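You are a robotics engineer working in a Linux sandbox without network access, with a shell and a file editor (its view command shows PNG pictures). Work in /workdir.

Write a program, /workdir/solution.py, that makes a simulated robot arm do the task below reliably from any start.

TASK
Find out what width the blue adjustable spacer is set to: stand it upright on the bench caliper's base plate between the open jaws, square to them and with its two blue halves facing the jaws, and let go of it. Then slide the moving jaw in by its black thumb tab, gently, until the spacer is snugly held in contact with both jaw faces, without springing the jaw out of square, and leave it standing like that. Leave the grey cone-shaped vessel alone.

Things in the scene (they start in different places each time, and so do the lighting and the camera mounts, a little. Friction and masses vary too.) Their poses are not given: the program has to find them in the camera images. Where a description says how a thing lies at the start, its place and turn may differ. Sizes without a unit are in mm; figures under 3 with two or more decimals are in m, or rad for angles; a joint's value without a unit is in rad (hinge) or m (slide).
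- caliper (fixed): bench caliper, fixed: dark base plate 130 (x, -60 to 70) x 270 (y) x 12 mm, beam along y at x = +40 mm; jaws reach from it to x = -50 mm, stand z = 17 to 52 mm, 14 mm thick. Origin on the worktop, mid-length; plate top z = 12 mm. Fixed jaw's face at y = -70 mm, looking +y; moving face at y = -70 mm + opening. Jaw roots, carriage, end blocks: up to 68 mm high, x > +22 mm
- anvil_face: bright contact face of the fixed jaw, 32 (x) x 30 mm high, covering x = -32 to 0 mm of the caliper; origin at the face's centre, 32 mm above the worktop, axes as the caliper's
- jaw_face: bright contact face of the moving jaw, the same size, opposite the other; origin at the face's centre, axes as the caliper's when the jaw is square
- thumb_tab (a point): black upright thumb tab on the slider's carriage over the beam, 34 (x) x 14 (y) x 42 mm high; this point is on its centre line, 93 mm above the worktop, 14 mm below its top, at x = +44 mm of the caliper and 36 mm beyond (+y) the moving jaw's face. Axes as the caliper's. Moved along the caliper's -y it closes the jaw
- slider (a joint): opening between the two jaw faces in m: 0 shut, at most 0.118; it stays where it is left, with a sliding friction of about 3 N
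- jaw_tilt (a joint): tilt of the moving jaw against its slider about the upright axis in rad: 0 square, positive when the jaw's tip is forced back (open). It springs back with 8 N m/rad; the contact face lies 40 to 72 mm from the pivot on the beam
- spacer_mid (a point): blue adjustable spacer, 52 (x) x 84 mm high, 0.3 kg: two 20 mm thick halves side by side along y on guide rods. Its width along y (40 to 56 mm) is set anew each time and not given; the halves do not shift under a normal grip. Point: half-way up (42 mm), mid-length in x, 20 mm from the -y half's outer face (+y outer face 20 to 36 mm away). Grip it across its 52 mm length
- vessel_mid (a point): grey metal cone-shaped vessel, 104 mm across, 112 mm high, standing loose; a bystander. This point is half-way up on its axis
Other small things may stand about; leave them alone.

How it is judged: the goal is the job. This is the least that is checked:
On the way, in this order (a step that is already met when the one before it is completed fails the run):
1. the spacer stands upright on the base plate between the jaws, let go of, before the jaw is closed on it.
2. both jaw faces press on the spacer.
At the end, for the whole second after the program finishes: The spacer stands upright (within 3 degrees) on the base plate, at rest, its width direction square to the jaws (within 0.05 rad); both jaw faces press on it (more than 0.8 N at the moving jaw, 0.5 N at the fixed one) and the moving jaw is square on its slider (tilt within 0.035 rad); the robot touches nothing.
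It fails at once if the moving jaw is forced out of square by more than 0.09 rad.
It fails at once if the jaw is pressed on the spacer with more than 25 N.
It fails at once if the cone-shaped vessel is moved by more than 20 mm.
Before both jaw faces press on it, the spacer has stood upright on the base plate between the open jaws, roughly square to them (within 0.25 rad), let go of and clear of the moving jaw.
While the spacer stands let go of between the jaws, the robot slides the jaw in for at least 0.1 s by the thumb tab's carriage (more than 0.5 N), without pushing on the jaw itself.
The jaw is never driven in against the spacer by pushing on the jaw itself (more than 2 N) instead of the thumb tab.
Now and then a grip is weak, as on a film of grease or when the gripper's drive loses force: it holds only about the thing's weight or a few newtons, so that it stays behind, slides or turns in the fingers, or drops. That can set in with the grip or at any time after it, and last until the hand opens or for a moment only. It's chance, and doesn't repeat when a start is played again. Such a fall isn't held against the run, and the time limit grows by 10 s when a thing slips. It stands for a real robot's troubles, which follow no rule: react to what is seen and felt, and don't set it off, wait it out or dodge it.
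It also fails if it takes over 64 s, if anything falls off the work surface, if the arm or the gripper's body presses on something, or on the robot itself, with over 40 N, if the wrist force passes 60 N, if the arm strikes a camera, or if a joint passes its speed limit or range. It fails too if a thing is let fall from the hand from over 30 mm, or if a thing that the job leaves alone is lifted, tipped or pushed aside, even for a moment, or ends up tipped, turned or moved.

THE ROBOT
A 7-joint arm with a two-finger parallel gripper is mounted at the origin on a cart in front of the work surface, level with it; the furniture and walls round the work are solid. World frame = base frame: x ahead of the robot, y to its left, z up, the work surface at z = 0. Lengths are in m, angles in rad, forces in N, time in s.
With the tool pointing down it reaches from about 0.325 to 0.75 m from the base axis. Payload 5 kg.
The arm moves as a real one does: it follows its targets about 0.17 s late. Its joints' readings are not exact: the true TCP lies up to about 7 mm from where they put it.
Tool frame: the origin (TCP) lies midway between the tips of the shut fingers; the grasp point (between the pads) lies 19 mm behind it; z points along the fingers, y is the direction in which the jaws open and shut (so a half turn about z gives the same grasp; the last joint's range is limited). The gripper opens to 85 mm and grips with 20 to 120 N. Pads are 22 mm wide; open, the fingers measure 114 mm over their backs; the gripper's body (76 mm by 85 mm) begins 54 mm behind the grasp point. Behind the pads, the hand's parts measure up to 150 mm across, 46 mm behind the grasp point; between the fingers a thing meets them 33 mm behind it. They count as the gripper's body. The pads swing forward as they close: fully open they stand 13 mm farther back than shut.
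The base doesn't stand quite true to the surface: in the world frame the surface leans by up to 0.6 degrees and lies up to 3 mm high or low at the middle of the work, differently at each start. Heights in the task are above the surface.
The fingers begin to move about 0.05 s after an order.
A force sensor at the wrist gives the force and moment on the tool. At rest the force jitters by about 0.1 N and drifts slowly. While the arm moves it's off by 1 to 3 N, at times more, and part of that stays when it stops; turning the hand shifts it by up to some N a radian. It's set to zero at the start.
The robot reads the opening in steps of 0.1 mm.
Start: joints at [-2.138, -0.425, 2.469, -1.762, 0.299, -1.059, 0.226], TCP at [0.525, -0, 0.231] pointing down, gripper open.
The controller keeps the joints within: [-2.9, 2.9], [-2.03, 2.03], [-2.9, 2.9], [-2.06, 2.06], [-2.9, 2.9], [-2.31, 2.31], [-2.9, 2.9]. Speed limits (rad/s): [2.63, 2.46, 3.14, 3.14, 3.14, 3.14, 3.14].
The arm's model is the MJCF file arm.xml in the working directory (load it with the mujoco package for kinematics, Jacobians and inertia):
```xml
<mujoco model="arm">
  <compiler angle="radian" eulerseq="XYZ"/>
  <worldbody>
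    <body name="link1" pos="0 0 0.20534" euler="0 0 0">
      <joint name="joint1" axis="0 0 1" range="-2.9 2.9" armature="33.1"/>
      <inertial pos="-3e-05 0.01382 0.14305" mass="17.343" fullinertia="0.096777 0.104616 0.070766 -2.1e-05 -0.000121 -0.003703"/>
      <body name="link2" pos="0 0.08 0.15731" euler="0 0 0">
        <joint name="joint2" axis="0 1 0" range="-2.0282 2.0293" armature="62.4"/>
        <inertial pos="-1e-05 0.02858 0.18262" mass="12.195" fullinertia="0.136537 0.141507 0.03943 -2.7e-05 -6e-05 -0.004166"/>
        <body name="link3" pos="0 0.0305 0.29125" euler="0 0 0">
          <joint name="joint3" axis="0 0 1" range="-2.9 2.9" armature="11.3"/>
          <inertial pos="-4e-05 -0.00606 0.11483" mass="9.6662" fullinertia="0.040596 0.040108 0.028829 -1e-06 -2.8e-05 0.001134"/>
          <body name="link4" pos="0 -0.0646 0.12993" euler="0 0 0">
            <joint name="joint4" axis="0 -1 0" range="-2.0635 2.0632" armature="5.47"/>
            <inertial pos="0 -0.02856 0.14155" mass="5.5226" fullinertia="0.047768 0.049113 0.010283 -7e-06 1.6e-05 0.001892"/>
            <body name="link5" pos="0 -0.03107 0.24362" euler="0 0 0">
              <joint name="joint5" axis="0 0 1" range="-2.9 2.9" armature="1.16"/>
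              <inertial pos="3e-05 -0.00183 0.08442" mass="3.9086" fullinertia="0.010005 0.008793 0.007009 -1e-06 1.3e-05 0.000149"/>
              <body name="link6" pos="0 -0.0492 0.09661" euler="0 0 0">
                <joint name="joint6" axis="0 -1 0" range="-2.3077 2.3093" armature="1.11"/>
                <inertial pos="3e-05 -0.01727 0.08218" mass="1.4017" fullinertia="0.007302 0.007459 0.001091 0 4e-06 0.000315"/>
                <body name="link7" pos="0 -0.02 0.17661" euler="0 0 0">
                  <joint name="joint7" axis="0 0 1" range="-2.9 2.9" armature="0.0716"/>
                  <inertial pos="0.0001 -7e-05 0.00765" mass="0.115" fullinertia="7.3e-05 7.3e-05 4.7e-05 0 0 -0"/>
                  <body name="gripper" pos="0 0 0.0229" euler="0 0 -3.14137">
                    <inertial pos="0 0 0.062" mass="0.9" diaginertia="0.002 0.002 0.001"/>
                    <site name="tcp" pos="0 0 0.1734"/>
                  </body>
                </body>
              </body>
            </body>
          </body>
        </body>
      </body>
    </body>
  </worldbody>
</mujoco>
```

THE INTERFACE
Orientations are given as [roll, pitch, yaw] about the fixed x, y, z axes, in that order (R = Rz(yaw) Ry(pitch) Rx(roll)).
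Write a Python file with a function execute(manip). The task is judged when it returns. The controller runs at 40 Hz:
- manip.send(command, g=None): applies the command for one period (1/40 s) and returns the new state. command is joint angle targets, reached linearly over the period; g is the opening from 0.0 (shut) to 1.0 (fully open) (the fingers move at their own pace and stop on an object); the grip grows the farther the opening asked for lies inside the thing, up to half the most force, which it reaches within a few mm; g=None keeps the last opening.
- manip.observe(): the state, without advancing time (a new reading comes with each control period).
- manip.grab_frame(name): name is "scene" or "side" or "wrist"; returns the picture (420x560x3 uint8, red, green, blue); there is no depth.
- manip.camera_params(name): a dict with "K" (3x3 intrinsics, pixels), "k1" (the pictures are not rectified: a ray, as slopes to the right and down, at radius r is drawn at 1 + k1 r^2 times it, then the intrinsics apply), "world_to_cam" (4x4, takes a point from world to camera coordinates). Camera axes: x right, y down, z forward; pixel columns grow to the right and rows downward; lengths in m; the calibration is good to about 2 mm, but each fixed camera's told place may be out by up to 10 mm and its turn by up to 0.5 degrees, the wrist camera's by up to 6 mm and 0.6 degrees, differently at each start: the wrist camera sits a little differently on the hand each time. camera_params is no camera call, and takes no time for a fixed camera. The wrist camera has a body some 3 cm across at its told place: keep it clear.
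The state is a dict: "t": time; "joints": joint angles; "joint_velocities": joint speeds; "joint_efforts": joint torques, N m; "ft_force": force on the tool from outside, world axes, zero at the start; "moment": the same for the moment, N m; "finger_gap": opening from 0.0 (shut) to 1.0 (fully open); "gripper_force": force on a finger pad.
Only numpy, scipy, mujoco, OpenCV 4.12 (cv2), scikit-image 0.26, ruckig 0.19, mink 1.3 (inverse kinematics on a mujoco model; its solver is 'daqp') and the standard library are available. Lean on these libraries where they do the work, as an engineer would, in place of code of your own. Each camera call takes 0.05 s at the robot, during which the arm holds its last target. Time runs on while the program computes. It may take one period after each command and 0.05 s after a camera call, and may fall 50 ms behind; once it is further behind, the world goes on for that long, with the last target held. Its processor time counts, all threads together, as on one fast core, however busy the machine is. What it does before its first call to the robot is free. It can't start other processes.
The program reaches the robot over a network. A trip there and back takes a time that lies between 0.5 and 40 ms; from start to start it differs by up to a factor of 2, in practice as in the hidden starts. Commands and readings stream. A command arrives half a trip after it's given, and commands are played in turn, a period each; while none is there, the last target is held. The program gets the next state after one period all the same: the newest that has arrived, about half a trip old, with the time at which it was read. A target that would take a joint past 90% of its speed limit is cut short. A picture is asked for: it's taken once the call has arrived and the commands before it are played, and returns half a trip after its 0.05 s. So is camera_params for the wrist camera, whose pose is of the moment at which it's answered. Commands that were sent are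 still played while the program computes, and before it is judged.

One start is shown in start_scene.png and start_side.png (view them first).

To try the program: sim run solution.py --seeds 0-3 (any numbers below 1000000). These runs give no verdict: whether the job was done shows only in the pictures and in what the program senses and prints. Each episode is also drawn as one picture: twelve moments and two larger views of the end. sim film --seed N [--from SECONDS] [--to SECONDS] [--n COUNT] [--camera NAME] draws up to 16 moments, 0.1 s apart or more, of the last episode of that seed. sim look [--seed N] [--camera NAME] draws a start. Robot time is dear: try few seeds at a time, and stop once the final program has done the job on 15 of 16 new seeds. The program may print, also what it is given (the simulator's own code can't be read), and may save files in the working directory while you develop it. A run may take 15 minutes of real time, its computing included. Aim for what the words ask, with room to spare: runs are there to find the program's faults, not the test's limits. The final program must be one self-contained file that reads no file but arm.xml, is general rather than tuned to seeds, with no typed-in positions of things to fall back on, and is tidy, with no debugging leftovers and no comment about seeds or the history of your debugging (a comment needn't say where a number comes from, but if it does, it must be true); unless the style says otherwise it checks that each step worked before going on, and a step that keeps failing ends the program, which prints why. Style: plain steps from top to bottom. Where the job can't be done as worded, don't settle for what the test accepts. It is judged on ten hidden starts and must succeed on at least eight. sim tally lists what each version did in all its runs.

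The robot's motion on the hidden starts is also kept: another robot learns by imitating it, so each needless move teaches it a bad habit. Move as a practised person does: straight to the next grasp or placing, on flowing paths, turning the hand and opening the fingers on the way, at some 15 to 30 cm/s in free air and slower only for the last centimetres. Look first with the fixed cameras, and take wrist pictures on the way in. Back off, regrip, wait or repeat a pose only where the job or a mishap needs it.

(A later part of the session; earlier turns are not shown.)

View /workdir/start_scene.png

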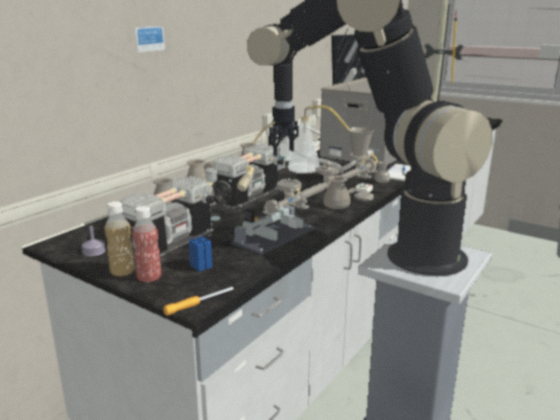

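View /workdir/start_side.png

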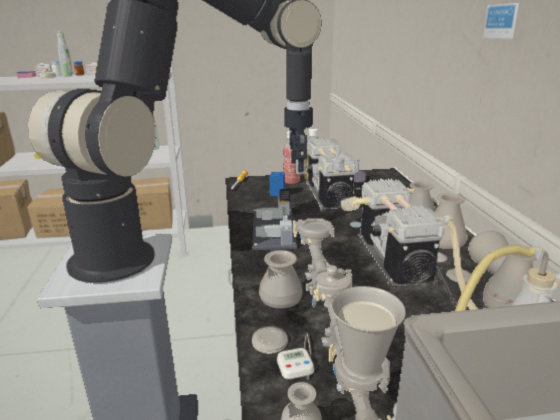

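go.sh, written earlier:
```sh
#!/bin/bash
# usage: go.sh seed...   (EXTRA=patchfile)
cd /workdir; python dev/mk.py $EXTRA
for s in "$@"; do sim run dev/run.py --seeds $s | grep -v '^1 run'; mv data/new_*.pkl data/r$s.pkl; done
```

```bash
cd /workdir && wc -l solution.py && cat solution.py | sed -n 1,480p
```

```bash
cd /workdir && sed -n '481,$p' solution.py
```

```bash
cd /workdir && cat dev/go.sh dev/x2.py dev/summ.py dev/kt5.py; ls dev; sim tally
```

```text
901 solution.py
import itertools

import cv2
import mink
import mujoco
import numpy as np
import ruckig
from scipy.ndimage import maximum_filter
from scipy.optimize import least_squares
from scipy.spatial.transform import Rotation

cv2.setNumThreads(1)
MM = 1e-3


def transform(xyz=(0, 0, 0), rpy=(0, 0, 0)):
    pose = np.eye(4)
    pose[:3, :3] = Rotation.from_euler("xyz", rpy).as_matrix()
    pose[:3, 3] = xyz
    return pose


def apply(pose, points):
    return np.asarray(points) @ pose[:3, :3].T + pose[:3, 3]


def corners(low, high):
    return np.array(list(itertools.product(*zip(low, high))))


# ---------------------------------------------------------------- models

class Shape:
    """Edge samples of a thing made of boxes and round marks, given in mm.

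    A box is (x0, x1, y0, y1, z0, z1, slide, sign) and a mark, which faces +z, is
    (x, y, z, radius, slide, sign). A part moves along y by `slide` times the thing's
    adjustable size. `sign` is +1 if it shows brighter than its surroundings, else -1.
    """

    def __init__(self, boxes, marks=(), spacing=4, top_edges=False, inset=0.0):
        rows = []
        axes = np.eye(3)
        for *span, slide, sign in boxes:
            span = np.reshape(span, (3, 2)) + inset * np.array([(1, -1), (1, -1), (0, 0)])
            for face, rim, along in itertools.permutations(range(3)):
                count = round(np.ptp(span[along]) / spacing)
                for i, j, k in itertools.product((0, 1), (0, 1), range(count)):
                    point = (axes[face] * span[face, i] + axes[rim] * span[rim, j]
                             + axes[along] * np.interp(k + 0.5, (0, count), span[along]))
                    rows.append([*point, *axes[face] * (2 * i - 1), *axes[rim] * (2 * j - 1),
                                 slide, sign, top_edges and face == 2 and i == 1])
        for x, y, z, radius, slide, sign in marks:
            for angle in np.linspace(0, 2 * np.pi, 10, endpoint=False):
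                out = np.array([np.cos(angle), np.sin(angle), 0])
                rows.append([*(np.array([x, y, z]) + radius * out), 0, 0, 1, *out, slide, sign, 1])
        rows, boxes = np.array(rows, float), np.array(boxes, float)
        boxes[:, :4] += inset * np.array([1, -1, 1, -1])
        self.points, self.face, self.out = rows[:, :3] * MM, rows[:, 3:6], rows[:, 6:9]
        self.along = np.cross(self.face, self.out)
        self.slide, self.sign, self.drawn = np.outer(rows[:, 9], axes[1]), rows[:, 10], rows[:, 11] > 0
        self.low, self.high = boxes[:, 0:6:2] * MM, boxes[:, 1:6:2] * MM
        self.box_slide = np.outer(boxes[:, 6], axes[1])

    def outline(self, view, pose, size):
        """The edges facing the camera: their points, slides, and image directions of rising brightness."""
        eye = apply(np.linalg.inv(pose), view.pose[:3, 3])
        points = self.points + size * self.slide
        sight = eye - points
        keep = np.flatnonzero(((sight * self.face).sum(1) > 0)
                              & (self.drawn | ((sight * self.out).sum(1) <= 0)))
        start = points[keep] + 0.3 * MM * (self.face[keep] + self.out[keep])
        near, far = (((side + size * self.box_slide).T[:, :, None] - start.T[:, None]) / (sight[keep].T[:, None] + 1e-12)
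                     for side in (self.low, self.high))
        enter, leave = np.minimum(near, far).max(0), np.maximum(near, far).min(0)
        keep = keep[~(leave > np.maximum(enter, 0)).any(0)]
        points = points[keep]
        pixel, ahead, inside = view.project(apply(
            pose, [points, points + MM * self.along[keep], points - MM * self.out[keep]]))
        normal = (ahead - pixel)[:, ::-1] * (1, -1)
        normal /= np.linalg.norm(normal, axis=1, keepdims=True) + 1e-9
        normal *= (np.sign((normal * (inside - pixel)).sum(1)) * self.sign[keep])[:, None]
        return points, self.slide[keep], normal


CALIPER_FRAME = [
    (-60, 70, -135, 135, 0, 12, 0, 1),          # base plate
    (23, 57, -132, -113, 12, 63, 0, 1),         # end blocks
    (23, 57, 113, 132, 12, 63, 0, 1),
    (33.5, 46.5, -113, 113, 46, 64, 0, 1),      # beam
    (23, 57, -102, -73, 12, 68, 0, 1),          # fixed jaw: root, arm, tip, contact face
    (-34.5, 23, -88, -74, 17, 52, 0, 1),
    (-50, -34.5, -87, -75, 17, 51, 0, 1),
    (-32, 0, -74, -70, 17, 47, 0, 1)]
CALIPER_SLIDER = [
    (22, 58, -66, -16, 17, 67, 1, 1),           # carriage
    (-34.5, 22, -66, -52, 17, 52, 1, 1),        # moving jaw: arm, tip, contact face
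    (-50, -34.5, -65, -53, 17, 51, 1, 1),
    (-32, 0, -70, -66, 17, 47, 1, 1),
    (27, 61, -41, -27, 67, 107, 1, -1)]         # thumb tab
SCREWS = [(x, y, 14, 4, 0, 1) for x in (-51, 62) for y in (-123, 123)]
CALIPER = Shape(CALIPER_FRAME + CALIPER_SLIDER, SCREWS, top_edges=True, inset=0.45)
CALIPER_COARSE = Shape(CALIPER_FRAME + CALIPER_SLIDER, spacing=14, top_edges=True)

# The spacer's origin is its centre. Only its top has holes.
HOLES = [(x, y, 42, 4, -y / 20, -1) for x in (-15.4, 15.4) for y in (-10, 10)]
SPACER = Shape([(-26, 26, 0, 20, -42, 42, -0.5, 1), (-26, 26, -20, 0, -42, 42, 0.5, 1)], HOLES)

PAD_FRAME = transform(rpy=(0, np.pi / 2, 0))
PADS = Shape([(15.5, 50.5, 44.5, 49.7, 10.9, 11, 0, 1), (15.5, 50.5, -49.7, -44.5, 10.9, 11, 0, 1)], spacing=1.5)


# ---------------------------------------------------------------- vision

class View:
    """One rectified picture with its camera's pose in the world."""

    def __init__(self, picture, params, pose):
        self.K, self.pose = np.asarray(params["K"]), pose
        self.matrix = self.K @ np.linalg.inv(pose)[:3]
        picture = cv2.undistort(picture, self.K, np.array([params["k1"], 0, 0, 0]))
        red, green, blue = cv2.split(picture.astype(np.float32))
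        self.grey = np.sqrt((red + green + blue) / 3 + 4)
        self.blue = np.clip(blue - red - 0.1 * blue, 0, None) / 16
        self.is_blue = ((blue > 1.6 * red + 15) & (blue > 1.25 * green)).astype(np.uint8)
        self.clear = np.pad(np.ones(np.subtract(red.shape, 8), np.float32), 4)

    def project(self, points):
        uvw = points @ self.matrix[:, :3].T + self.matrix[:, 3]
        return uvw[..., :2] / uvw[..., 2:]

    def ray(self, pixel):
        ray = self.pose[:3, :3] @ np.linalg.solve(self.K, [*pixel, 1])
        return ray / np.linalg.norm(ray)

    def at_height(self, pixel, z):
        ray = self.ray(pixel)
        return self.pose[:3, 3] + ray * (z - self.pose[2, 3]) / ray[2]

    def hide(self, points):
        """Mark the picture behind the convex hull of some world points as hidden."""
        hull = cv2.convexHull(np.round(self.project(points)).astype(np.int32))
        cv2.fillConvexPoly(self.clear, hull, 0)


def sample(image, pixels):
    return cv2.remap(image, np.ascontiguousarray(pixels, np.float32), None, cv2.INTER_LINEAR)


def grid(reach, step):
    """Shifts within +-reach (x, y, z) of zero."""
    ranges = [np.arange(-round(r / step), round(r / step) + 1) * step for r in reach]
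    return np.stack(np.meshgrid(*ranges, indexing="ij"), -1)


def scores(view, image, shape, guesses, shifts, blur):
    """How well the model's edge directions agree with the picture's, per (pose, size) guess and shift."""
    smooth = cv2.GaussianBlur(image, (0, 0), blur)
    gx, gy = (cv2.Sobel(smooth, cv2.CV_32F, *order) / 8 for order in ((1, 0), (0, 1)))
    gain = view.clear / (cv2.magnitude(gx, gy) + 0.3 / blur)
    field = cv2.merge([gx * gain, gy * gain])
    moves = (shifts.reshape(-1, 3) @ view.matrix[:, :3].T).astype(np.float32)
    table = []
    for pose, size in guesses:
        points, _, normal = shape.outline(view, pose, size)
        uvw = (apply(pose, points) @ view.matrix[:, :3].T + view.matrix[:, 3]).astype(np.float32)
        u, v, w = (moves[:, i, None] + uvw[:, i] for i in range(3))
        found = cv2.remap(field, u / w, v / w, cv2.INTER_NEAREST).reshape(len(moves), -1)
        table.append(found @ normal.astype(np.float32).ravel() / len(points))
    return np.reshape(table, (len(guesses), *shifts.shape[:-1]))


def best(table, guesses, shifts):
    """The (pose, size) that scored highest."""
    guess, *shift = np.unravel_index(table.argmax(), table.shape)
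    pose, size = guesses[guess]
    return transform(shifts[tuple(shift)]) @ pose, size


def fit(view, image, shape, pose, size, spread, reaches=(6, 4, 3, 2, 2)):
    """Pull the model onto the picture's edges; return (share of edges matched, pose, size).

    `spread` is how far the guess may be off: along and about the thing's axes, and in size.
    """
    image = cv2.GaussianBlur(image, (0, 0), 0.7)
    spread, total, matched = np.asarray(spread), np.zeros(7), 0.0
    for reach in reaches:
        points, slide, normal = shape.outline(view, pose, size)
        pixel = view.project(apply(pose, points))
        seen = sample(view.clear, pixel[None])[0] > 0.99
        if seen.sum() < 20:
            return 0.0, pose, size
        points, slide, normal, pixel = points[seen], slide[seen], normal[seen], pixel[seen]

        steps = np.arange(-reach - 1, reach + 1.1, 0.5)
        profile = sample(image, pixel[:, None] + steps[:, None] * normal[:, None])
        slope = profile[:, 2:] - profile[:, :-2]
        before, peak, after = slope[:, :-2], slope[:, 1:-1], slope[:, 2:]
        merit = np.where((peak >= before) & (peak > after) & (peak > 0.25), peak / (abs(peak) + 0.6), 0)
        pick = np.arange(len(points)), (merit * np.exp(-0.5 * (steps[2:-2] / reach) ** 2)).argmax(1)
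        bend = np.minimum(before[pick] - 2 * peak[pick] + after[pick], -1e-6)
        miss = steps[2:-2][pick[1]] + 0.25 * np.clip((before[pick] - after[pick]) / bend, -1, 1)
        merit = merit[pick]

        motions = np.array([np.broadcast_to(axis, points.shape) for axis in np.eye(3)]
                           + [np.cross(axis, points) for axis in np.eye(3)] + [slide])
        jacobian = ((view.project(apply(pose, points + 1e-4 * motions)) - pixel) * normal).sum(2).T * 1e4 * spread
        step = np.zeros(7)
        for _ in range(4):
            weighted = jacobian.T * merit / (1 + ((miss - jacobian @ step) / (0.35 * reach)) ** 2) / 2
            step = np.linalg.solve(weighted @ jacobian + np.eye(7), weighted @ miss - total)
        matched = np.mean((merit > 0) & (abs(miss - jacobian @ step) < 1.2))
        total += step
        step *= spread
        pose, size = pose @ transform(step[:3], step[3:6]), size + step[6]
    return matched, pose, size


# ---------------------------------------------------------------- arm

MODEL = mujoco.MjModel.from_xml_path("arm.xml")
PERIOD = 1 / 40
FULL_GAP = 85 * MM
FREE_SPEED = 0.27
SWAY = 0.57             # s, period of the arm's sway
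PACE = np.array([1, 1, 1, 0.4, 0.4, 0.15])      # a radian of tilt or turn is paced like so many metres
# Working posture for a hand straight ahead. The elbow is held a little out to the side (joint 3),
# which keeps the wrist bent when the hand leans back.
ELBOW_FORWARD = np.array([0.55, 0.85, -0.75, -1.5, 0.72, -1.0, -0.38])
BUMP = 12.0             # N, an unexpected contact
DOWN = transform(rpy=(np.pi, 0, 0))


class Mishap(Exception):
    """A step did not work, but can be tried again."""


class GiveUp(Exception):
    """The job cannot go on."""


def hand_pose(target):
    """A target is x, y, z, roll, pitch, yaw, with all angles zero for the hand pointing down."""
    return transform(target[:3], target[3:]) @ DOWN


def hand_target(pose, near_yaw):
    roll, pitch, yaw = Rotation.from_matrix((pose @ DOWN)[:3, :3]).as_euler("xyz")
    return np.array([*pose[:3, 3], roll, pitch, near_yaw + wrap(yaw - near_yaw)])


def progress(length, speed):
    """Jerk-limited progress from 0 to 1 along a leg, one value per period.

    Either the ramp or, on a short leg, the whole push lasts one sway of the arm, so little sway is left.
    """
    length = max(length, 1e-5)
    long_leg = speed > 0.05 and length > speed * (SWAY + 0.1)
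    speed = min(speed, length / SWAY)
    ramp = SWAY if long_leg else max(0.15, speed / 0.8)
    leg, path = ruckig.InputParameter(1), ruckig.Trajectory(1)
    leg.current_position, leg.target_position = [0.0], [length]
    leg.max_velocity, leg.max_acceleration, leg.max_jerk = [speed], [speed / ramp], [speed / ramp / 0.1]
    ruckig.Ruckig(1).calculate(leg, path)
    times = np.arange(PERIOD, path.duration + PERIOD, PERIOD)
    return np.array([path.at_time(min(t, path.duration))[0][0] for t in times]) / length


class Arm:
    """Streams straight, blended hand moves to the robot and takes its pictures."""

    def __init__(self, manip):
        self.manip, self.state = manip, manip.observe()
        self.data = mujoco.MjData(MODEL)
        self.ik = mink.Configuration(MODEL, np.array(self.state["joints"]))
        self.hand_task = mink.FrameTask("tcp", "site", position_cost=1, orientation_cost=0.3)
        self.posture_task = mink.PostureTask(MODEL, cost=[0, 0, 0.01, 0, 0, 0, 0], gain=0.1)
        self.posture_task.set_target(ELBOW_FORWARD)
        self.limits = [mink.ConfigurationLimit(MODEL, gain=0.2, min_distance_from_limits=0.03)]
        self.target = hand_target(self.pose(), 0)
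        self.plan = np.empty((0, 6))
        self.gap_order = FULL_GAP
        self.taken_from = self.target
        self.forces = [np.array(self.state["ft_force"])]
        self.camera = manip.camera_params("wrist")
        self.mount = np.linalg.inv(self.camera["world_to_cam"] @ self.pose())

    def pose(self, joints=None):
        self.data.qpos[:] = self.state["joints"] if joints is None else joints
        mujoco.mj_kinematics(MODEL, self.data)
        pose = np.eye(4)
        pose[:3, :3], pose[:3, 3] = self.data.site_xmat[0].reshape(3, 3), self.data.site_xpos[0]
        return pose

    @property
    def goal(self):
        return (self.plan[-1] if len(self.plan) else self.target).copy()

    @property
    def gap(self):
        return self.state["finger_gap"] * FULL_GAP

    @property
    def holding(self):
        return self.state["gripper_force"] > 0.7

    def force(self, periods):
        return np.mean(self.forces[-periods:], axis=0)

    def solve(self, ik, target, rounds=2):
        self.hand_task.set_target(mink.SE3.from_matrix(hand_pose(target)))
        tasks = [self.hand_task, self.posture_task]
        for _ in range(rounds):
            ik.integrate_inplace(mink.solve_ik(ik, tasks, PERIOD, "daqp", damping=1e-5, limits=self.limits), PERIOD)
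        return ik.q

    def send(self, joints):
        self.state = self.manip.send(joints, self.gap_order / FULL_GAP)
        self.forces.append(np.array(self.state["ft_force"]))

    def tick(self):
        if len(self.plan):
            self.target, self.plan = self.plan[0], self.plan[1:]
        self.send(self.solve(self.ik, self.target))

    def wait(self, done, limit):
        for _ in range(round(limit / PERIOD)):
            if done():
                return True
            self.tick()
        return done()

    def move(self, goal, speed=FREE_SPEED, blend=0.0, until=None):
        """Add a straight leg and play it to within `blend` of its end, where the next may join in.

        Returns True if `until` ended the leg early; the hand then stays where it is.
        """
        start = self.goal
        delta = goal - start
        length = max(np.linalg.norm(part) for part in np.split(PACE * delta, 2))
        share = progress(length, speed)
        count = max(len(share), len(self.plan))
        share = np.pad(share, (0, count - len(share)), constant_values=1)
        self.plan = np.vstack([self.plan, np.tile(start, (count - len(self.plan), 1))]) + np.outer(share, delta)
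        for left in length * (1 - share):
            self.tick()
            if until is not None and until():
                self.stop()
                return True
            if left < blend:
                break
        return False

    def stop(self):
        self.plan = self.plan[:0]
        self.target = hand_target(self.pose(), self.target[5])

    def swing(self, goal):
        """The first move: the hand goes straight to the goal while the arm turns elbow-forward.

        In its start posture the elbow cannot fold far enough for the near part of the bench.
        """
        bearing = np.arctan2(goal[1], goal[0])
        final = mink.Configuration(MODEL, ELBOW_FORWARD + [bearing, 0, 0, 0, 0, 0, bearing - goal[5]])
        first, last = self.ik.q, self.solve(final, goal, rounds=40)

        def curve(share, bend):
            bow = 4 * share * (1 - share) * ((1 - share) * bend[:7] + share * bend[7:])
            return first + share * (last - first) + bow

        def detour(bend):
            misses = [0.03 * bend]
            for share in np.linspace(0.1, 0.9, 7):
                joints = curve(share, bend)
                pose = self.pose(joints)
                line = self.target + share * (goal - self.target)
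                off = pose[:3, 3] - line[:3] - (0, 0, 0.04 * np.sin(np.pi * share))
                misses += [off * (1, 1, 2), 0.1 * pose[:2, 2],
                           5 * np.maximum(abs(joints) - MODEL.jnt_range[:, 1] + 0.07, 0)]
            return np.concatenate(misses)

        bend = least_squares(detour, np.zeros(14), max_nfev=15).x
        steepest = 20 * abs(np.diff([curve(share, bend) for share in np.linspace(0, 1, 21)], axis=0)).max()
        for share in progress(steepest, speed=2.0):
            self.send(curve(share, bend))
        self.ik.update(last)
        self.target = goal

    def fixed_view(self, name):
        params = self.manip.camera_params(name)
        return View(self.manip.grab_frame(name), params, np.linalg.inv(params["world_to_cam"]))

    def wrist_view(self):
        """A wrist picture once the arm is nearly still, with the fingers masked; also the hand's pose."""
        self.wait(lambda: not len(self.plan) and abs(self.state["joint_velocities"]).max() < 0.06, 1.5)
        before = self.state["joints"]
        picture = self.manip.grab_frame("wrist")
        self.state = self.manip.observe()
        hand = self.pose((before + self.state["joints"]) / 2)
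        view = View(picture, self.camera, hand @ self.mount)
        half, tip = self.gap / 2, -pad_setback(self.gap)
        for side in (-1, 1):
            for wide, inner, outer, front in ((13, -1, 10, 2), (15, 3, 22, -6), (22, -6, 50, -42)):
                view.hide(apply(hand, corners((-wide * MM, side * (half + inner * MM), -0.09),
                                              (wide * MM, side * (half + outer * MM), tip + front * MM))))
        return view, hand

    def calibrate_camera(self):
        """Correct the wrist camera's told mount from where it sees the open finger pads; return the view."""
        picture = self.manip.grab_frame("wrist")
        view = View(picture, self.camera, self.mount)
        guesses, shifts = [(PAD_FRAME, 0)], grid((8 * MM, 7 * MM, 9 * MM), MM)
        pads, _ = best(scores(view, view.grey, PADS, guesses, shifts, 1.5), guesses, shifts)
        matched, pads, _ = fit(view, view.grey, PADS, pads, 0, [5 * MM] * 3 + [0.004] * 3 + [0])
        if matched < 0.5:
            raise GiveUp("the wrist camera does not see the finger pads")
        self.mount = PAD_FRAME @ np.linalg.inv(pads) @ self.mount


def pad_setback(gap):
    """How far the finger tips stand behind the TCP."""
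    return 13 * MM * (gap / FULL_GAP) ** 2


def wrap(angle):
    return (angle + np.pi) % (2 * np.pi) - np.pi


def yaw_of(pose):
    return np.arctan2(pose[1, 0], pose[0, 0])


def lean_of(pose):
    return np.arccos(np.clip(pose[2, 2], -1, 1))


# ---------------------------------------------------------------- finding things

LENGTH, HEIGHT = 52 * MM, 84 * MM
FIXED_CAMERAS = ("scene", "side")
WIDTHS = (42 * MM, 48 * MM, 54 * MM)
USUAL_OPENING = 0.1
BENCH_CENTRE, BENCH_REACH = (0.5, 0.13, 0), (0.14, 0.28, 0)


def find_caliper(fixed_views, wrist_view):
    """Search the bench with all three cameras; the fixed ones count with some slack in place."""
    guesses = [(transform(BENCH_CENTRE, (0, 0, yaw)), USUAL_OPENING) for yaw in np.linspace(-0.56, 0.56, 15)]
    shifts = grid(BENCH_REACH, 6.5 * MM)
    table = scores(wrist_view, wrist_view.grey, CALIPER_COARSE, guesses, shifts, 3)
    for view in fixed_views:
        table += maximum_filter(scores(view, view.grey, CALIPER_COARSE, guesses, shifts, 1), (1, 5, 5, 1))
    if table.max() < 0.5:
        raise GiveUp("the caliper is not in sight")
    return best(table, guesses, shifts)[0]


def refine_caliper(view, caliper, opening):
    """The caliper's pose and opening from a close wrist picture."""
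    guesses = [(caliper @ transform(rpy=(0, 0, turn)), opening) for turn in np.linspace(-0.12, 0.12, 7)]
    shifts = grid((21 * MM, 21 * MM, 6 * MM), 3 * MM)
    caliper, _ = best(scores(view, view.grey, CALIPER_COARSE, guesses, shifts, 2.5), guesses, shifts)
    guesses, shifts = [(caliper, size) for size in np.arange(36, 119, 2) * MM], grid((0, 0, 0), 1)
    _, opening = best(scores(view, view.grey, CALIPER_COARSE, guesses, shifts, 2), guesses, shifts)
    matched, caliper, opening = fit(view, view.grey, CALIPER, caliper, opening,
                                    [5 * MM] * 3 + [0.004, 0.004, 0.04, 3 * MM])
    if matched < 0.3:
        raise Mishap("the wrist camera does not make out the caliper")
    return caliper, opening


def blue_patch(view):
    """Area and centre pixel of the largest blue patch that lies over the bench, or None."""
    mask = cv2.morphologyEx(view.is_blue, cv2.MORPH_CLOSE, np.ones((9, 9), np.uint8))
    _, _, stats, centres = cv2.connectedComponentsWithStats(mask)
    patches = [(area, tuple(centre)) for area, centre in zip(stats[1:, cv2.CC_STAT_AREA], centres[1:])
               if area > 60 and view.ray(centre)[2] < 0
               and 0.25 < np.linalg.norm(view.at_height(centre, HEIGHT / 2)) < 0.85]
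    return max(patches, default=None)
```

```text

def spot_spacer(fixed_views):
    """Rough place and turn of the standing spacer, from the fixed cameras."""
    yaws = np.linspace(0, np.pi, 18, endpoint=False)
    normal, moment = np.diag([0, 0, 4.0]), np.array([0, 0, 2 * HEIGHT])
    agreement = np.zeros(len(yaws))
    seen = [(view, patch[1]) for view in fixed_views if (patch := blue_patch(view))]
    if not seen:
        raise GiveUp("the spacer is not in sight")
    for view, centre in seen:
        across = np.eye(3) - np.outer(view.ray(centre), view.ray(centre))
        normal, moment = normal + across, moment + across @ view.pose[:3, 3]
        place = view.at_height(centre, HEIGHT / 2)
        guesses = [(transform(place, (0, 0, yaw)), width) for yaw in yaws for width in WIDTHS]
        shifts = grid((6 * MM, 6 * MM, 0), MM) @ view.pose[:3, :3].T
        agreement += scores(view, view.blue, SPACER, guesses, shifts, 0.7).reshape(len(yaws), -1).max(1)
    return transform(np.linalg.solve(normal, moment), (0, 0, yaws[agreement.argmax()]))


def match_spacer(view, postures, spread):
    """Pose and width of the spacer in a wrist picture, given the (rpy, width) postures it may be in."""
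    patch = blue_patch(view)
    if patch is None:
        raise Mishap("the wrist camera does not see the spacer")
    guesses = []
    for rpy, width in postures:
        turn = transform(rpy=rpy)
        height = spacer_corners(turn, width)[:, 2].max()
        guesses.append((transform(view.at_height(patch[1], height + 8 * MM) - (0, 0, 8 * MM)) @ turn, width))
    shifts = grid((15 * MM, 15 * MM, 0), 3 * MM)
    table = scores(view, view.blue, SPACER, guesses, shifts, 3)
    ranking = np.argsort(-table.reshape(len(guesses), -1).max(1))
    fits = [fit(view, view.blue, SPACER, *best(table[[i]], [guesses[i]], shifts), spread, (12, 10, 8, 6, 4, 3, 2))
            for i in ranking[:len(guesses) // 13]]
    matched, spacer, width = max(fits, key=lambda result: result[0])
    if matched < 0.62:
        raise Mishap("the wrist camera does not make out the spacer")
    return spacer, width


def measure_spacer(view):
    """Pose and width of the standing spacer."""
    postures = [((0, 0, yaw), width) for yaw in np.linspace(0, np.pi, 18, endpoint=False) for width in WIDTHS]
    return match_spacer(view, postures, [10 * MM] * 3 + [0.01, 0.01, 0.1, 5 * MM])


def measure_fallen_spacer(view, width):
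    """Pose of the spacer however it has come to rest, though its top and foot may be swapped."""
    tips = [(0, 0)] + [tip for angle in (0.5, 1.05, np.pi / 2) for tip in ((angle, 0), (0, angle))]
    postures = [((*tip, yaw), width) for tip in tips for yaw in np.linspace(0, 2 * np.pi, 30, endpoint=False)]
    return match_spacer(view, postures, [20 * MM] * 3 + [0.2] * 3 + [0])[0]


def top_first(view, spacer, width):
    """The same pose with its z axis towards the spacer's top, told by the holes in the end that is seen."""
    flip = transform(rpy=(np.pi, 0, 0))
    if apply(np.linalg.inv(spacer), view.pose[:3, 3])[2] < 0:
        spacer = spacer @ flip
    holes = np.array([(x * MM, y * MM + slide * width, z * MM) for x, y, z, _, slide, _ in HOLES])
    at_holes = sample(cv2.erode(view.blue, np.ones((3, 3))), view.project(apply(spacer, holes))[None])
    between = sample(view.blue, view.project(apply(spacer, holes * (0, 1, 1)))[None])
    return spacer if np.median(at_holes) < 0.55 * np.median(between) else spacer @ flip


def track_spacer(view, spacer, width):
    """Pose of the spacer near where it should be; it may have slid or turned between the pads."""
    guesses = [(spacer @ transform(rpy=(tilt, 0, 0)), width) for tilt in np.linspace(-0.6, 0.6, 13)]
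    shifts = (grid((0, 12 * MM, 21 * MM), 3 * MM) - (0, 0, 15 * MM)) @ spacer[:3, :3].T
    fits = [fit(view, view.blue, SPACER, start, width, [5 * MM] * 3 + [0.1, 0.02, 0.05, 0.3 * MM], (10, 8, 6, 4, 3, 2))
            for start in (spacer, best(scores(view, view.blue, SPACER, guesses, shifts, 4), guesses, shifts)[0])]
    matched, spacer, _ = max(fits, key=lambda result: result[0])
    if matched < 0.55:
        raise Mishap("the spacer is not where it should be")
    return spacer


def spacer_corners(spacer, width, margin=0.0):
    half = np.array([LENGTH, width, HEIGHT]) / 2 + margin
    return apply(spacer, corners(-half, half))


# ---------------------------------------------------------------- handling

PLATE_TOP, ANVIL_Y, FACE_X = 12 * MM, -70 * MM, -16 * MM
TAB_BACK, TAB_TOP, MAX_OPENING = 43 * MM, 107 * MM, 118 * MM
PAD_HALF_WIDTH = 11 * MM

LOOK_HEIGHT = 0.16          # TCP height for pictures of the spacer
GRIP_DEPTH = 36 * MM        # finger tips below the spacer's top
CARRY_HEIGHT = 0.122        # spacer's foot above the bench, clear of the tab and the vessel
HOVER_HEIGHT = 0.085        # spacer's foot above the bench, clear of the jaws and their roots
TRAVEL_HEIGHT = 0.2         # TCP height that clears everything however the spacer hangs
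CROWDED_X = 0.60            # farther out than this, apparatus stands as high as the hand's knuckles
ANVIL_GAP = 5 * MM          # room left between the fixed jaw and the spacer when it is set down
PUSH_X = 38 * MM            # where along the jaws the fingers meet the thumb tab
FIRM = 25.0                 # N on a pad, a sound grip
SNUG = 5.0                  # N on the tab, beyond what slides the free jaw
SLANT = np.pi / 4           # lean of the hand when it tips a lying spacer upright


def raised(target, rise):
    return target + (0, 0, rise, 0, 0, 0)


def at_level(target, z):
    return raised(target, z - target[2])


def backed_off(target, distance):
    return target - np.r_[distance * hand_pose(target)[:3, 2], 0, 0, 0]


def reachable_yaws(place, yaw, period):
    """The yaws, `period` apart, that the last joint can take with the hand at this place."""
    options = yaw + period * np.arange(-3, 4)
    return options[abs(np.arctan2(place[1], place[0]) + ELBOW_FORWARD[6] - options) < 2.6]


def nearest_yaw(arm, place, yaw, period):
    options = reachable_yaws(place, yaw, period)
    if not len(options):
        raise GiveUp("the hand cannot turn the way the spacer needs")
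    return options[abs(options - arm.goal[5]).argmin()]


def over_caliper(caliper, x, y, z, lean=0.0):
    """Hand target in the caliper's frame: fingers along the jaws, camera towards the fixed jaw."""
    return np.array([*apply(caliper, (x, y, z)), lean, 0, yaw_of(caliper) - np.pi / 2])


def over_spacer(arm, spacer, caliper, z):
    """Hand target with the fingers across the standing spacer's length, by the least turn in all."""
    x, y = spacer[:2, 3]
    options = reachable_yaws((x, y), yaw_of(spacer) + np.pi / 2, np.pi)
    turn = abs(options - arm.goal[5]) + abs(options - yaw_of(caliper) + np.pi / 2)
    camera_in_crowd = x + arm.mount[0, 3] * np.cos(options) > CROWDED_X + 15 * MM
    return np.array([x, y, z, 0, 0, options[(turn + 10 * camera_in_crowd).argmin()]])


def bumped(arm, limit=BUMP):
    """A test for a change in the wrist force from now on."""
    rest = np.median(arm.forces[-7:], axis=0)
    return lambda: np.linalg.norm(arm.force(2) - rest) > limit


def grasp(arm, grip, span, speed=FREE_SPEED, room=10 * MM):
    """Come in along the fingers and grip something `span` thick, with `room` on either side."""
    arm.gap_order = span + 2 * room
    hit = bumped(arm)
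    if (arm.move(backed_off(grip, 50 * MM), blend=15 * MM, until=hit)
            or arm.move(grip, speed, blend=0.1 * MM, until=hit)):
        raise Mishap("the hand met something on the way to the spacer")
    # The pads swing forward as they squeeze; a rising hand keeps them from pressing the spacer down.
    arm.move(raised(grip, 9 * MM), 0.016, blend=8.3 * MM)
    arm.gap_order, arm.taken_from = span - 10 * MM, grip
    if not arm.wait(lambda: arm.state["gripper_force"] > FIRM, 0.6) or abs(arm.gap - span) > 4 * MM:
        raise Mishap("the grip on the spacer is weak or askew")


def carry(arm, *legs):
    """Move the held spacer along (target, blend) legs, watching the grip and the wrist force."""
    hit = bumped(arm)
    for target, blend in legs:
        if arm.move(target, blend=blend, until=lambda: hit() or not arm.holding):
            raise Mishap("the spacer met something" if arm.holding else "the spacer slipped out of the hand")


def ease_grip(arm):
    """Hold lightly, so that the pads slide on the spacer before the stiff arm can press it down hard."""
    arm.gap_order = arm.gap + 0.6 * MM


def touch_down(arm, rest, doubt):
    """Creep down to `rest`, and `doubt` past it at most, until the spacer's weight is taken; let go."""
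    hanging = np.median(arm.forces[-12:], axis=0)[2]
    landed = arm.move(raised(rest, -doubt), max(0.005, doubt / 2.5),
                      until=lambda: arm.force(2)[2] > hanging + 2.2 or not arm.holding)
    if landed:
        let_go(arm)
    return landed


def let_go(arm):
    arm.gap_order = min(arm.gap + 20 * MM, FULL_GAP)
    arm.wait(lambda: arm.gap > arm.gap_order - 10 * MM, 0.6)


# ---------------------------------------------------------------- after a mishap

def put_back(arm):
    """Return whatever is still held to where it was taken from."""
    grip = arm.taken_from
    if arm.holding and np.linalg.norm(arm.goal[:3] - grip[:3]) > 15 * MM:
        arm.gap_order = arm.gap - 10 * MM
        carry(arm, (at_level(arm.goal, TRAVEL_HEIGHT), 30 * MM), (at_level(grip, TRAVEL_HEIGHT), 30 * MM),
              (raised(grip, GRIP_DEPTH + 4 * MM), 0))
    if arm.holding:
        ease_grip(arm)
        arm.wait(lambda: False, 0.15)
        touch_down(arm, grip, arm.goal[2] - grip[2])
    arm.gap_order = FULL_GAP
    arm.wait(lambda: arm.gap > 65 * MM, 0.6)


def look_again(arm, width):
    """Withdraw the hand and find the spacer afresh, standing or not."""
    if arm.goal[2] < LOOK_HEIGHT - 20 * MM:
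        arm.move(backed_off(arm.goal, 50 * MM), blend=15 * MM)
    arm.gap_order = FULL_GAP
    arm.move(np.array([*arm.goal[:2], max(arm.goal[2], LOOK_HEIGHT), 0, 0, arm.goal[5]]))
    view, _ = arm.wrist_view()
    try:
        spacer = measure_fallen_spacer(view, width)
    except Mishap:
        place = spot_spacer([arm.fixed_view(name) for name in FIXED_CAMERAS])[:2, 3]
        arm.move(np.array([*place, TRAVEL_HEIGHT, 0, 0, nearest_yaw(arm, place, arm.goal[5], np.pi / 2)]))
        view, _ = arm.wrist_view()
        spacer = measure_fallen_spacer(view, width)

    sight = apply(np.linalg.inv(spacer), view.pose[:3, 3])
    if abs(sight[2]) - HEIGHT / 2 < 0.25 * np.linalg.norm(sight):
        # Neither end shows well enough to tell top from foot: look along the lying spacer.
        yaw = nearest_yaw(arm, spacer[:2, 3], np.arctan2(spacer[1, 2], spacer[0, 2]), np.pi)
        place = spacer[:2, 3] + 50 * MM * np.array([np.cos(yaw), np.sin(yaw)])
        arm.move(np.array([*place, LOOK_HEIGHT + 10 * MM, 0, 0, yaw]))
        view, _ = arm.wrist_view()
        spacer = measure_fallen_spacer(view, width)
    return top_first(view, spacer, width)


def free_direction(spot):
    """A heading from the spot, outwards along the bench's front, in which the hand can lean."""
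    reach, lean = np.linalg.norm(spot[:2]), 0.37 * np.sin(SLANT)
    wrist = min(np.hypot(reach, lean), 0.62)
    aside = np.arccos((wrist ** 2 - reach ** 2 - lean ** 2) / (2 * reach * lean))
    return np.arctan2(spot[1], spot[0]) + np.sign(spot[1]) * aside


def right_spacer(arm, spacer, width, spot):
    """Take a fallen spacer one step nearer to standing on the clear spot it started from.

    Wherever it lies, it is first taken from above and laid on the spot, top towards the free side.
    From there a slanted hand can tip it upright. One that only leans is stood up at once.
    """
    if lean_of(spacer) > 2.2:
        raise GiveUp("the spacer has landed on its top")
    across_length = abs(spacer[2, 0]) < abs(spacer[2, 1])
    span, thickness = (LENGTH, width) if across_length else (width, LENGTH)
    closing = spacer[:3, 0 if across_length else 1]
    heading = free_direction(spot)
    free, up = np.array([np.cos(heading), np.sin(heading), 0]), np.array([0, 0, 1.0])
    laid_out = spacer[:3, 2] @ free > 0.97 and np.linalg.norm(spacer[:2, 3] - spot[:2]) < 20 * MM

    if laid_out:
        along = np.arctan2(spacer[1, 2], spacer[0, 2])
        edge = spacer[:3, 3] + spacer[:3, 2] * HEIGHT / 2 + up * thickness / 2
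        grip = np.array([*edge, 0, -SLANT, nearest_yaw(arm, edge, along + np.pi, 2 * np.pi)])
        grip = backed_off(grip, -40 * MM - pad_setback(span))
    else:
        yaw = nearest_yaw(arm, spacer[:2, 3], np.arctan2(closing[1], closing[0]) + np.pi / 2, np.pi)
        closing = closing * np.sign(closing @ (-np.sin(yaw), np.cos(yaw), 0))
        grip = np.array([*spacer[:3, 3], np.arcsin(closing[2]), 0, yaw])
        nearest = -((spacer_corners(spacer, width) - grip[:3]) @ hand_pose(grip)[:3, 2]).min()
        grip = backed_off(grip, nearest - 30 * MM - pad_setback(span))
    arm.move(backed_off(grip, 90 * MM), blend=20 * MM)
    grasp(arm, grip, span, speed=0.045, room=7 * MM)
    held = np.linalg.inv(arm.pose()) @ spacer

    # Pitch the hand until the spacer is upright or level, and turn it towards the free side.
    axis = (DOWN @ held)[:3, 2]
    slope = np.arctan2(axis[0], axis[2])
    if laid_out or abs(slope) < SLANT:
        pitch, height = -slope, HEIGHT / 2
        yaw = heading if pitch > 0 else heading + np.pi
    else:
        pitch, height = np.sign(slope) * np.pi / 2 - slope, thickness / 2
        yaw = heading if slope > 0 else heading + np.pi
    rest = np.array([0, 0, 0, 0, pitch, nearest_yaw(arm, spot, yaw, 2 * np.pi)])
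    rest[:3] = spot + up * height - (hand_pose(rest) @ held)[:3, 3]
    level = LOOK_HEIGHT - 30 * MM if laid_out else TRAVEL_HEIGHT
    carry(arm, (at_level(arm.goal, level), 30 * MM), (at_level(rest, level), 30 * MM), (raised(rest, 30 * MM), 10 * MM))
    ease_grip(arm)
    carry(arm, (raised(rest, 11 * MM), 2 * MM))
    if not touch_down(arm, rest, 14 * MM):
        raise Mishap("the spacer did not meet the bench")


# ---------------------------------------------------------------- the job

MAX_MISHAPS = 4
LAST_TRY = 60.0             # s, too late to begin another step


def stands_ready(caliper, spacer, width):
    """Is the spacer upright and square on the plate, in front of the jaw faces?"""
    relative = np.linalg.inv(caliper) @ spacer
    x, y, z = relative[:3, 3]
    return (lean_of(relative) < 0.07 and abs(wrap(2 * yaw_of(relative)) / 2) < 0.12 and abs(x - FACE_X) < 7 * MM
            and -3 * MM < y - width / 2 - ANVIL_Y < 22 * MM and abs(z - HEIGHT / 2 - PLATE_TOP) < 8 * MM)


def put_between_jaws(arm, caliper, spacer, width):
    """Move the standing spacer to just clear of the fixed jaw. Returns its pose and the caliper's."""
    # Grip it across its length.
    grip = over_spacer(arm, spacer, caliper, spacer[2, 3] + HEIGHT / 2 - GRIP_DEPTH - pad_setback(LENGTH))
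    grasp(arm, grip, LENGTH)
    held = np.linalg.inv(arm.pose()) @ transform(spacer[:3, 3], (0, 0, grip[5] + np.pi / 2))
    held[1, 3] = 0

    # Lift it over everything and bring it above the open jaws.
    hover = over_caliper(caliper, FACE_X, ANVIL_Y + 40 * MM, HOVER_HEIGHT + held[2, 3] + HEIGHT / 2)
    across = raised(hover, CARRY_HEIGHT - HOVER_HEIGHT)
    lift = at_level(arm.goal, across[2])
    lift[0] = min(lift[0], CROWDED_X - 60 * MM)
    carry(arm, (lift, 45 * MM), (across, 45 * MM), (hover, 0))

    # One picture shows both how it sits in the fingers and where the jaws are.
    view, hand = arm.wrist_view()
    spacer = track_spacer(view, hand @ held, width)
    view.hide(spacer_corners(spacer, width, 1.5 * MM))
    caliper, _ = refine_caliper(view, caliper, USUAL_OPENING)
    held = np.linalg.inv(hand) @ spacer
    centre = apply(caliper, (FACE_X, ANVIL_Y + ANVIL_GAP + width / 2, PLATE_TOP + HEIGHT / 2))
    rest = hand_target(transform(centre, (0, 0, yaw_of(caliper))) @ np.linalg.inv(held), arm.goal[5])

    # Lower it, feel for the plate, let go and see how it stands.
    ease_grip(arm)
    carry(arm, (raised(rest, 48 * MM), 5 * MM), (raised(rest, 5 * MM), 2 * MM))
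    if not touch_down(arm, rest, 6 * MM):
        raise Mishap("the spacer did not meet the base plate")
    view, hand = arm.wrist_view()
    spacer = track_spacer(view, hand @ held, width)
    if not stands_ready(caliper, spacer, width):
        raise Mishap("the spacer does not stand square between the jaws")
    return spacer, caliper


def close_jaw(arm, caliper, spacer, width):
    """Push the thumb tab with the shut fingers until the force rises, then take the hand away."""
    # The farther out the tab is, the more the hand leans back, away from the apparatus behind the caliper.
    room = CROWDED_X - apply(caliper, [(PUSH_X, 0.03, 0), (PUSH_X, 0.11, 0)])[:, 0].max()
    lean = np.interp(room, (35 * MM, 80 * MM), (0.47, 0))

    def behind_tab(opening, z=TAB_TOP - 20 * MM):
        return over_caliper(caliper, PUSH_X, ANVIL_Y + opening + TAB_BACK + PAD_HALF_WIDTH, z, lean)

    # Rise off the spacer, shut the fingers on the way and come down behind the tab.
    start, above = MAX_OPENING + 7 * MM, TAB_TOP + 15 * MM
    clear = behind_tab(start, above)
    if arm.goal[2] < clear[2]:
        arm.move(at_level(arm.goal, clear[2]), blend=16 * MM)
    arm.gap_order = 0
    hit = bumped(arm)
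    if arm.move(clear, blend=10 * MM, until=hit) or arm.move(behind_tab(start), blend=7 * MM, until=hit):
        raise GiveUp("the fingers met something on the way to the thumb tab")

    # Slide the free jaw up to the spacer, then creep on until the spacer is seated on the fixed jaw.
    first_touch = apply(np.linalg.inv(caliper), spacer[:3, 3])[1] + width / 2 - ANVIL_Y
    if arm.move(behind_tab(first_touch + 4 * MM), 0.045, blend=5 * MM, until=hit):
        raise GiveUp("the jaw jams well short of the spacer")
    outwards = caliper[:3, 1]
    sliding = np.median(np.array(arm.forces[-8:]) @ outwards)

    def snug():
        return arm.force(2) @ outwards > sliding + SNUG

    if not (arm.move(behind_tab(width + 3 * MM), 0.014, blend=1.5 * MM, until=snug)
            or arm.move(behind_tab(width - 9 * MM), 0.0045, until=snug)):
        raise GiveUp("the jaw never pressed on the spacer")

    # Come off the tab and rise to where the camera sees both jaws.
    arm.move(behind_tab(width + 8 * MM), blend=5 * MM)
    arm.move(behind_tab(width + 8 * MM, above + 15 * MM), blend=15 * MM)
    arm.move(over_caliper(caliper, 10 * MM, 20 * MM, LOOK_HEIGHT))


def do_job(arm):
    # 1. Find the caliper and the spacer roughly, go above the spacer and measure it.
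    fixed_views = [arm.fixed_view(name) for name in FIXED_CAMERAS]
    arm.calibrate_camera()
    caliper = find_caliper(fixed_views, arm.wrist_view()[0])
    arm.swing(over_spacer(arm, spot_spacer(fixed_views), caliper, LOOK_HEIGHT))
    spacer, width = measure_spacer(arm.wrist_view()[0])
    spot = spacer[:3, 3] - (0, 0, HEIGHT / 2)

    # 2. Stand the spacer between the jaws. After a mishap, look where it is and go on from there.
    mishaps = 0
    while spacer is None or not stands_ready(caliper, spacer, width):
        if mishaps > MAX_MISHAPS or arm.state["t"] > LAST_TRY:
            raise GiveUp("the spacer could not be stood between the jaws")
        try:
            if spacer is None:
                put_back(arm)
                spacer = look_again(arm, width)
            elif lean_of(spacer) > 0.12:
                right_spacer(arm, spacer, width, spot)
                spacer = None
            else:
                spacer, caliper = put_between_jaws(arm, caliper, spacer, width)
        except Mishap as mishap:
            print(f"Mishap: {mishap}.")
            spacer, mishaps = None, mishaps + 1

    # 3. Slide the jaw in.
    close_jaw(arm, caliper, spacer, width)

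    # 4. Check the result and read the caliper.
    view, _ = arm.wrist_view()
    spacer = track_spacer(view, spacer, width)
    view.hide(spacer_corners(spacer, width, 1.5 * MM))
    caliper, opening = refine_caliper(view, caliper, width)
    if not stands_ready(caliper, spacer, width) or abs(opening - width) > 2 * MM:
        raise GiveUp(f"the jaws, {opening / MM:.1f} mm apart, do not seem to hold the spacer square")
    print(f"The spacer is set to {opening / MM:.1f} mm by the caliper ({width / MM:.1f} mm by the camera alone).")


def execute(manip):
    try:
        do_job(Arm(manip))
    except (GiveUp, Mishap) as reason:
        print(f"Stopped: {reason}.")
```

```text
#!/bin/bash
# usage: go.sh seed...   (EXTRA=patchfile)
cd /workdir; python dev/mk.py $EXTRA
for s in "$@"; do sim run dev/run.py --seeds $s | grep -v '^1 run'; mv data/new_*.pkl data/r$s.pkl; done
def _extra(rec):
    import os
    f=globals()['carry'];st={'n':0}
    def c(arm,*a):
        st['n']+=1
        if st['n']==1:
            t0=rec.m.observe()['t']
            def hook(g):
                t=rec.m.observe()['t']-t0
                return 54/85 if DROP<t<DROP+.15 and g<.65 else g
            rec.hook=hook
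        return f(arm,*a)
    globals()['carry']=c
import sys;sys.path[:0]=['.','dev']
from show import *
for s in sys.argv[1:]:
    log,fr,ev=load(s);t=np.array([l[2]['t'] for l in log]);F=np.array([l[2]['ft_force'] for l in log]);G=np.array([l[1] for l in log])*85;GF=np.array([l[2]['gripper_force'] for l in log]);P=np.array([fk(l[2]['joints'])[:3,3] for l in log])
    cal=[e for e in ev if e[0]=='fit' and e[4]=='CALIPER'];sp=[e for e in ev if e[0]=='fit' and e[4]=='SPACER']
    E={e[0]:e for e in ev if e[0]!='fit'}
    if 'close_jaw' not in E: print(s,'incomplete');continue
    C=cal[-2][5][1];k=np.flatnonzero((t>E['touch_down'][1]-.8)&(t<E['touch_down'][1]+.2))
    pk=(t>E['grasp'][1])&(t<E['grasp'][2]+.3);sd=(t>E['touch_down'][1])&(t<E['touch_down'][2]);cj=(t>E['close_jaw'][1])&(t<E['close_jaw'][2])
    rel=lambda C,S:(np.round((np.linalg.inv(C)@S[1])[:3,3]*1000-(-16,-70+S[2]*500,54),1),round(float(wrap(2*yaw_of(np.linalg.inv(C)@S[1]))/2),3))
    fi=sorted({e[2] for e in sp});b=lambda i:max((e[5] for e in sp if e[2]==i),key=lambda r:r[0])
    f=F[cj]@C[:3,1];f-=np.median(f[:40]);o=((P[cj]-C[:3,3])@C[:3,1])*1000+16;z=P[cj][:,2]-C[2,3]
    i0=np.flatnonzero((f>2.3)&(z<.1)&(t[cj]>t[cj][np.argmax(o)]))[0]
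    print(s,'T %.1f pickF %.0f lightF %.0f-%.0f downF %.0f'%(t[-1],np.linalg.norm(F[pk],axis=1).max(),GF[k[8:]].min(),GF[k[8:]].max(),F[sd][:,2].max()),'placed',*rel(C,b(fi[-2])),'final',*rel(cal[-1][5][1],b(fi[-1])),'open0 %.0f slide %.1f peak %.1f'%(o[i0],np.median(f[i0+3:i0+20]),f.max()),'q',np.round([b(i)[0]*100 for i in fi]+[c[5][0]*100 for c in cal]))
exec(open('dev/kt.py').read().split('for g in')[0])
import solution as S
S.touch_down=lambda arm,rest,d:(arm.move(rest),True)[1]
# recorded fallen pictures
from show import load,WP
log,fr,ev=load(13)
for i in sorted({e[2] for e in ev if e[0]=='fit'})[2:]:
    e=[e for e in ev if e[0]=='fit' and e[2]==i][0];v=View(fr[i][1],WP,e[3])
    import time;t=time.time()
    try: P=measure_fallen_spacer(v,.054);P=top_first(v,P,.054);print(i,P[:3,3]*1000,P[:3,2]*100,P[2,:3]*100,apply(np.linalg.inv(P),v.pose[:3,3])*1000,time.time()-t)
    except Mishap as x: print(i,x)
np.set_printoptions(precision=2)
rng=np.random.default_rng(0);W=[]
for k in range(60):
    C=transform((.48,.2,0));spot=np.array((rng.uniform(.38,.57),rng.uniform(.3,.43),0) if k%2 else (rng.uniform(.36,.48),rng.uniform(-.32,-.12),0))
    tip=[(np.pi/2,0),(0,np.pi/2),(.5,0),(0,1.2),(-np.pi/2,0)][k%5];w=rng.uniform(.04,.056)
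    sp=transform((rng.uniform(.4,.54),rng.uniform(-.15,.35),0),(*tip,rng.uniform(0,6.28)));sp[2,3]=-spacer_corners(sp,w)[:,2].min()
    m=M();a=Arm(m);o=m.observe;span=LENGTH if abs(sp[2,0])<abs(sp[2,1]) else w
    m.observe=lambda:dict(o(),finger_gap=span/.085,gripper_force=60)
    a.swing(over_spacer(a,sp,C,.16));n=len(m.L);g=S.grasp;H={}
    def gr(*x,**kw): g(*x,**kw);H['h']=np.linalg.inv(a.pose())@sp
    S.grasp=gr;steps=0
    while lean_of(sp)>.05 and steps<3:
        right_spacer(a,sp,w,spot);sp=a.pose()@H['h'];steps+=1
        a.move(backed_off(a.goal,.05),blend=.015);a.move(np.array([*a.goal[:2],.16,0,0,a.goal[5]]))
    S.grasp=g
    L=np.array(m.L);v=abs(np.diff(L,axis=0))*40/lim
    W.append(np.r_[steps,lean_of(sp),(sp[:3,3]-spot)*1000,v[n:].max(),L[n:,3].min(),L[n:,3].max(),L[n:,5].max(),abs(L[:,6]).max(),abs(L[n:,4]).max(),(len(L)-n)/40])
    if v[n:].max()>.8 or abs(L[:,6]).max()>2.85: print(k,spot,W[-1])
print(np.max(W,0),np.min(W,0),sep='\n')
cal.py
go.sh
kin.py
kin2.py
kin3.py
kt.py
kt2.py
kt3.py
kt4.py
kt5.py
mk.py
probe0.py
probe1.py
probe2.py
pump.py
pump2.py
run.py
show.py
summ.py
t1.py
t2.py
t3.py
t4.py
tri.py
util.py
vision.py
x.py
x1.py
x2.py
version 1, dev/probe0.py: 1 runs, on seeds 0; peak wrist force 0 N, highest fall 0 mm, largest shift of a thing to be left alone 0 mm
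version 2, dev/probe1.py: 1 runs, on seeds 3; peak wrist force 2 N, highest fall 0 mm, largest shift of a thing to be left alone 0 mm
version 3, dev/probe2.py: 12 runs, on seeds 0-2,10,13-14,29,36,41,50,57,59; peak wrist force 0 N, highest fall 0 mm, largest shift of a thing to be left alone 0 mm
version 4, dev/run.py: 1 runs, on seeds 3; peak wrist force 64 N, highest fall 0 mm, largest shift of a thing to be left alone 0 mm
version 5, dev/run.py: 1 runs, on seeds 3; peak wrist force 31 N, highest fall 0 mm, largest shift of a thing to be left alone 0 mm
version 6, dev/run.py: 1 runs, on seeds 0; peak wrist force 36 N, highest fall 0 mm, largest shift of a thing to be left alone 0 mm
version 7, dev/run.py: 1 runs, on seeds 0; peak wrist force 18 N, highest fall 0 mm, largest shift of a thing to be left alone 0 mm
version 8, dev/run.py: 5 runs, on seeds 1-2,10,14,59; peak wrist force 62 N, highest fall 0 mm, largest shift of a thing to be left alone 0 mm
version 9, dev/run.py: 3 runs, on seeds 1,14,16; peak wrist force 17 N, highest fall 0 mm, largest shift of a thing to be left alone 0 mm
version 10, dev/run.py: 2 runs, on seeds 14,62; peak wrist force 11 N, highest fall 0 mm, largest shift of a thing to be left alone 0 mm
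version 11, dev/run.py: 1 runs, on seeds 13; peak wrist force 5 N, highest fall 108 mm, largest shift of a thing to be left alone 0 mm
version 12, dev/run.py: 1 runs, on seeds 13; peak wrist force 75 N, highest fall 95 mm, largest shift of a thing to be left alone 0 mm
The program as it stands hasn't run.
```

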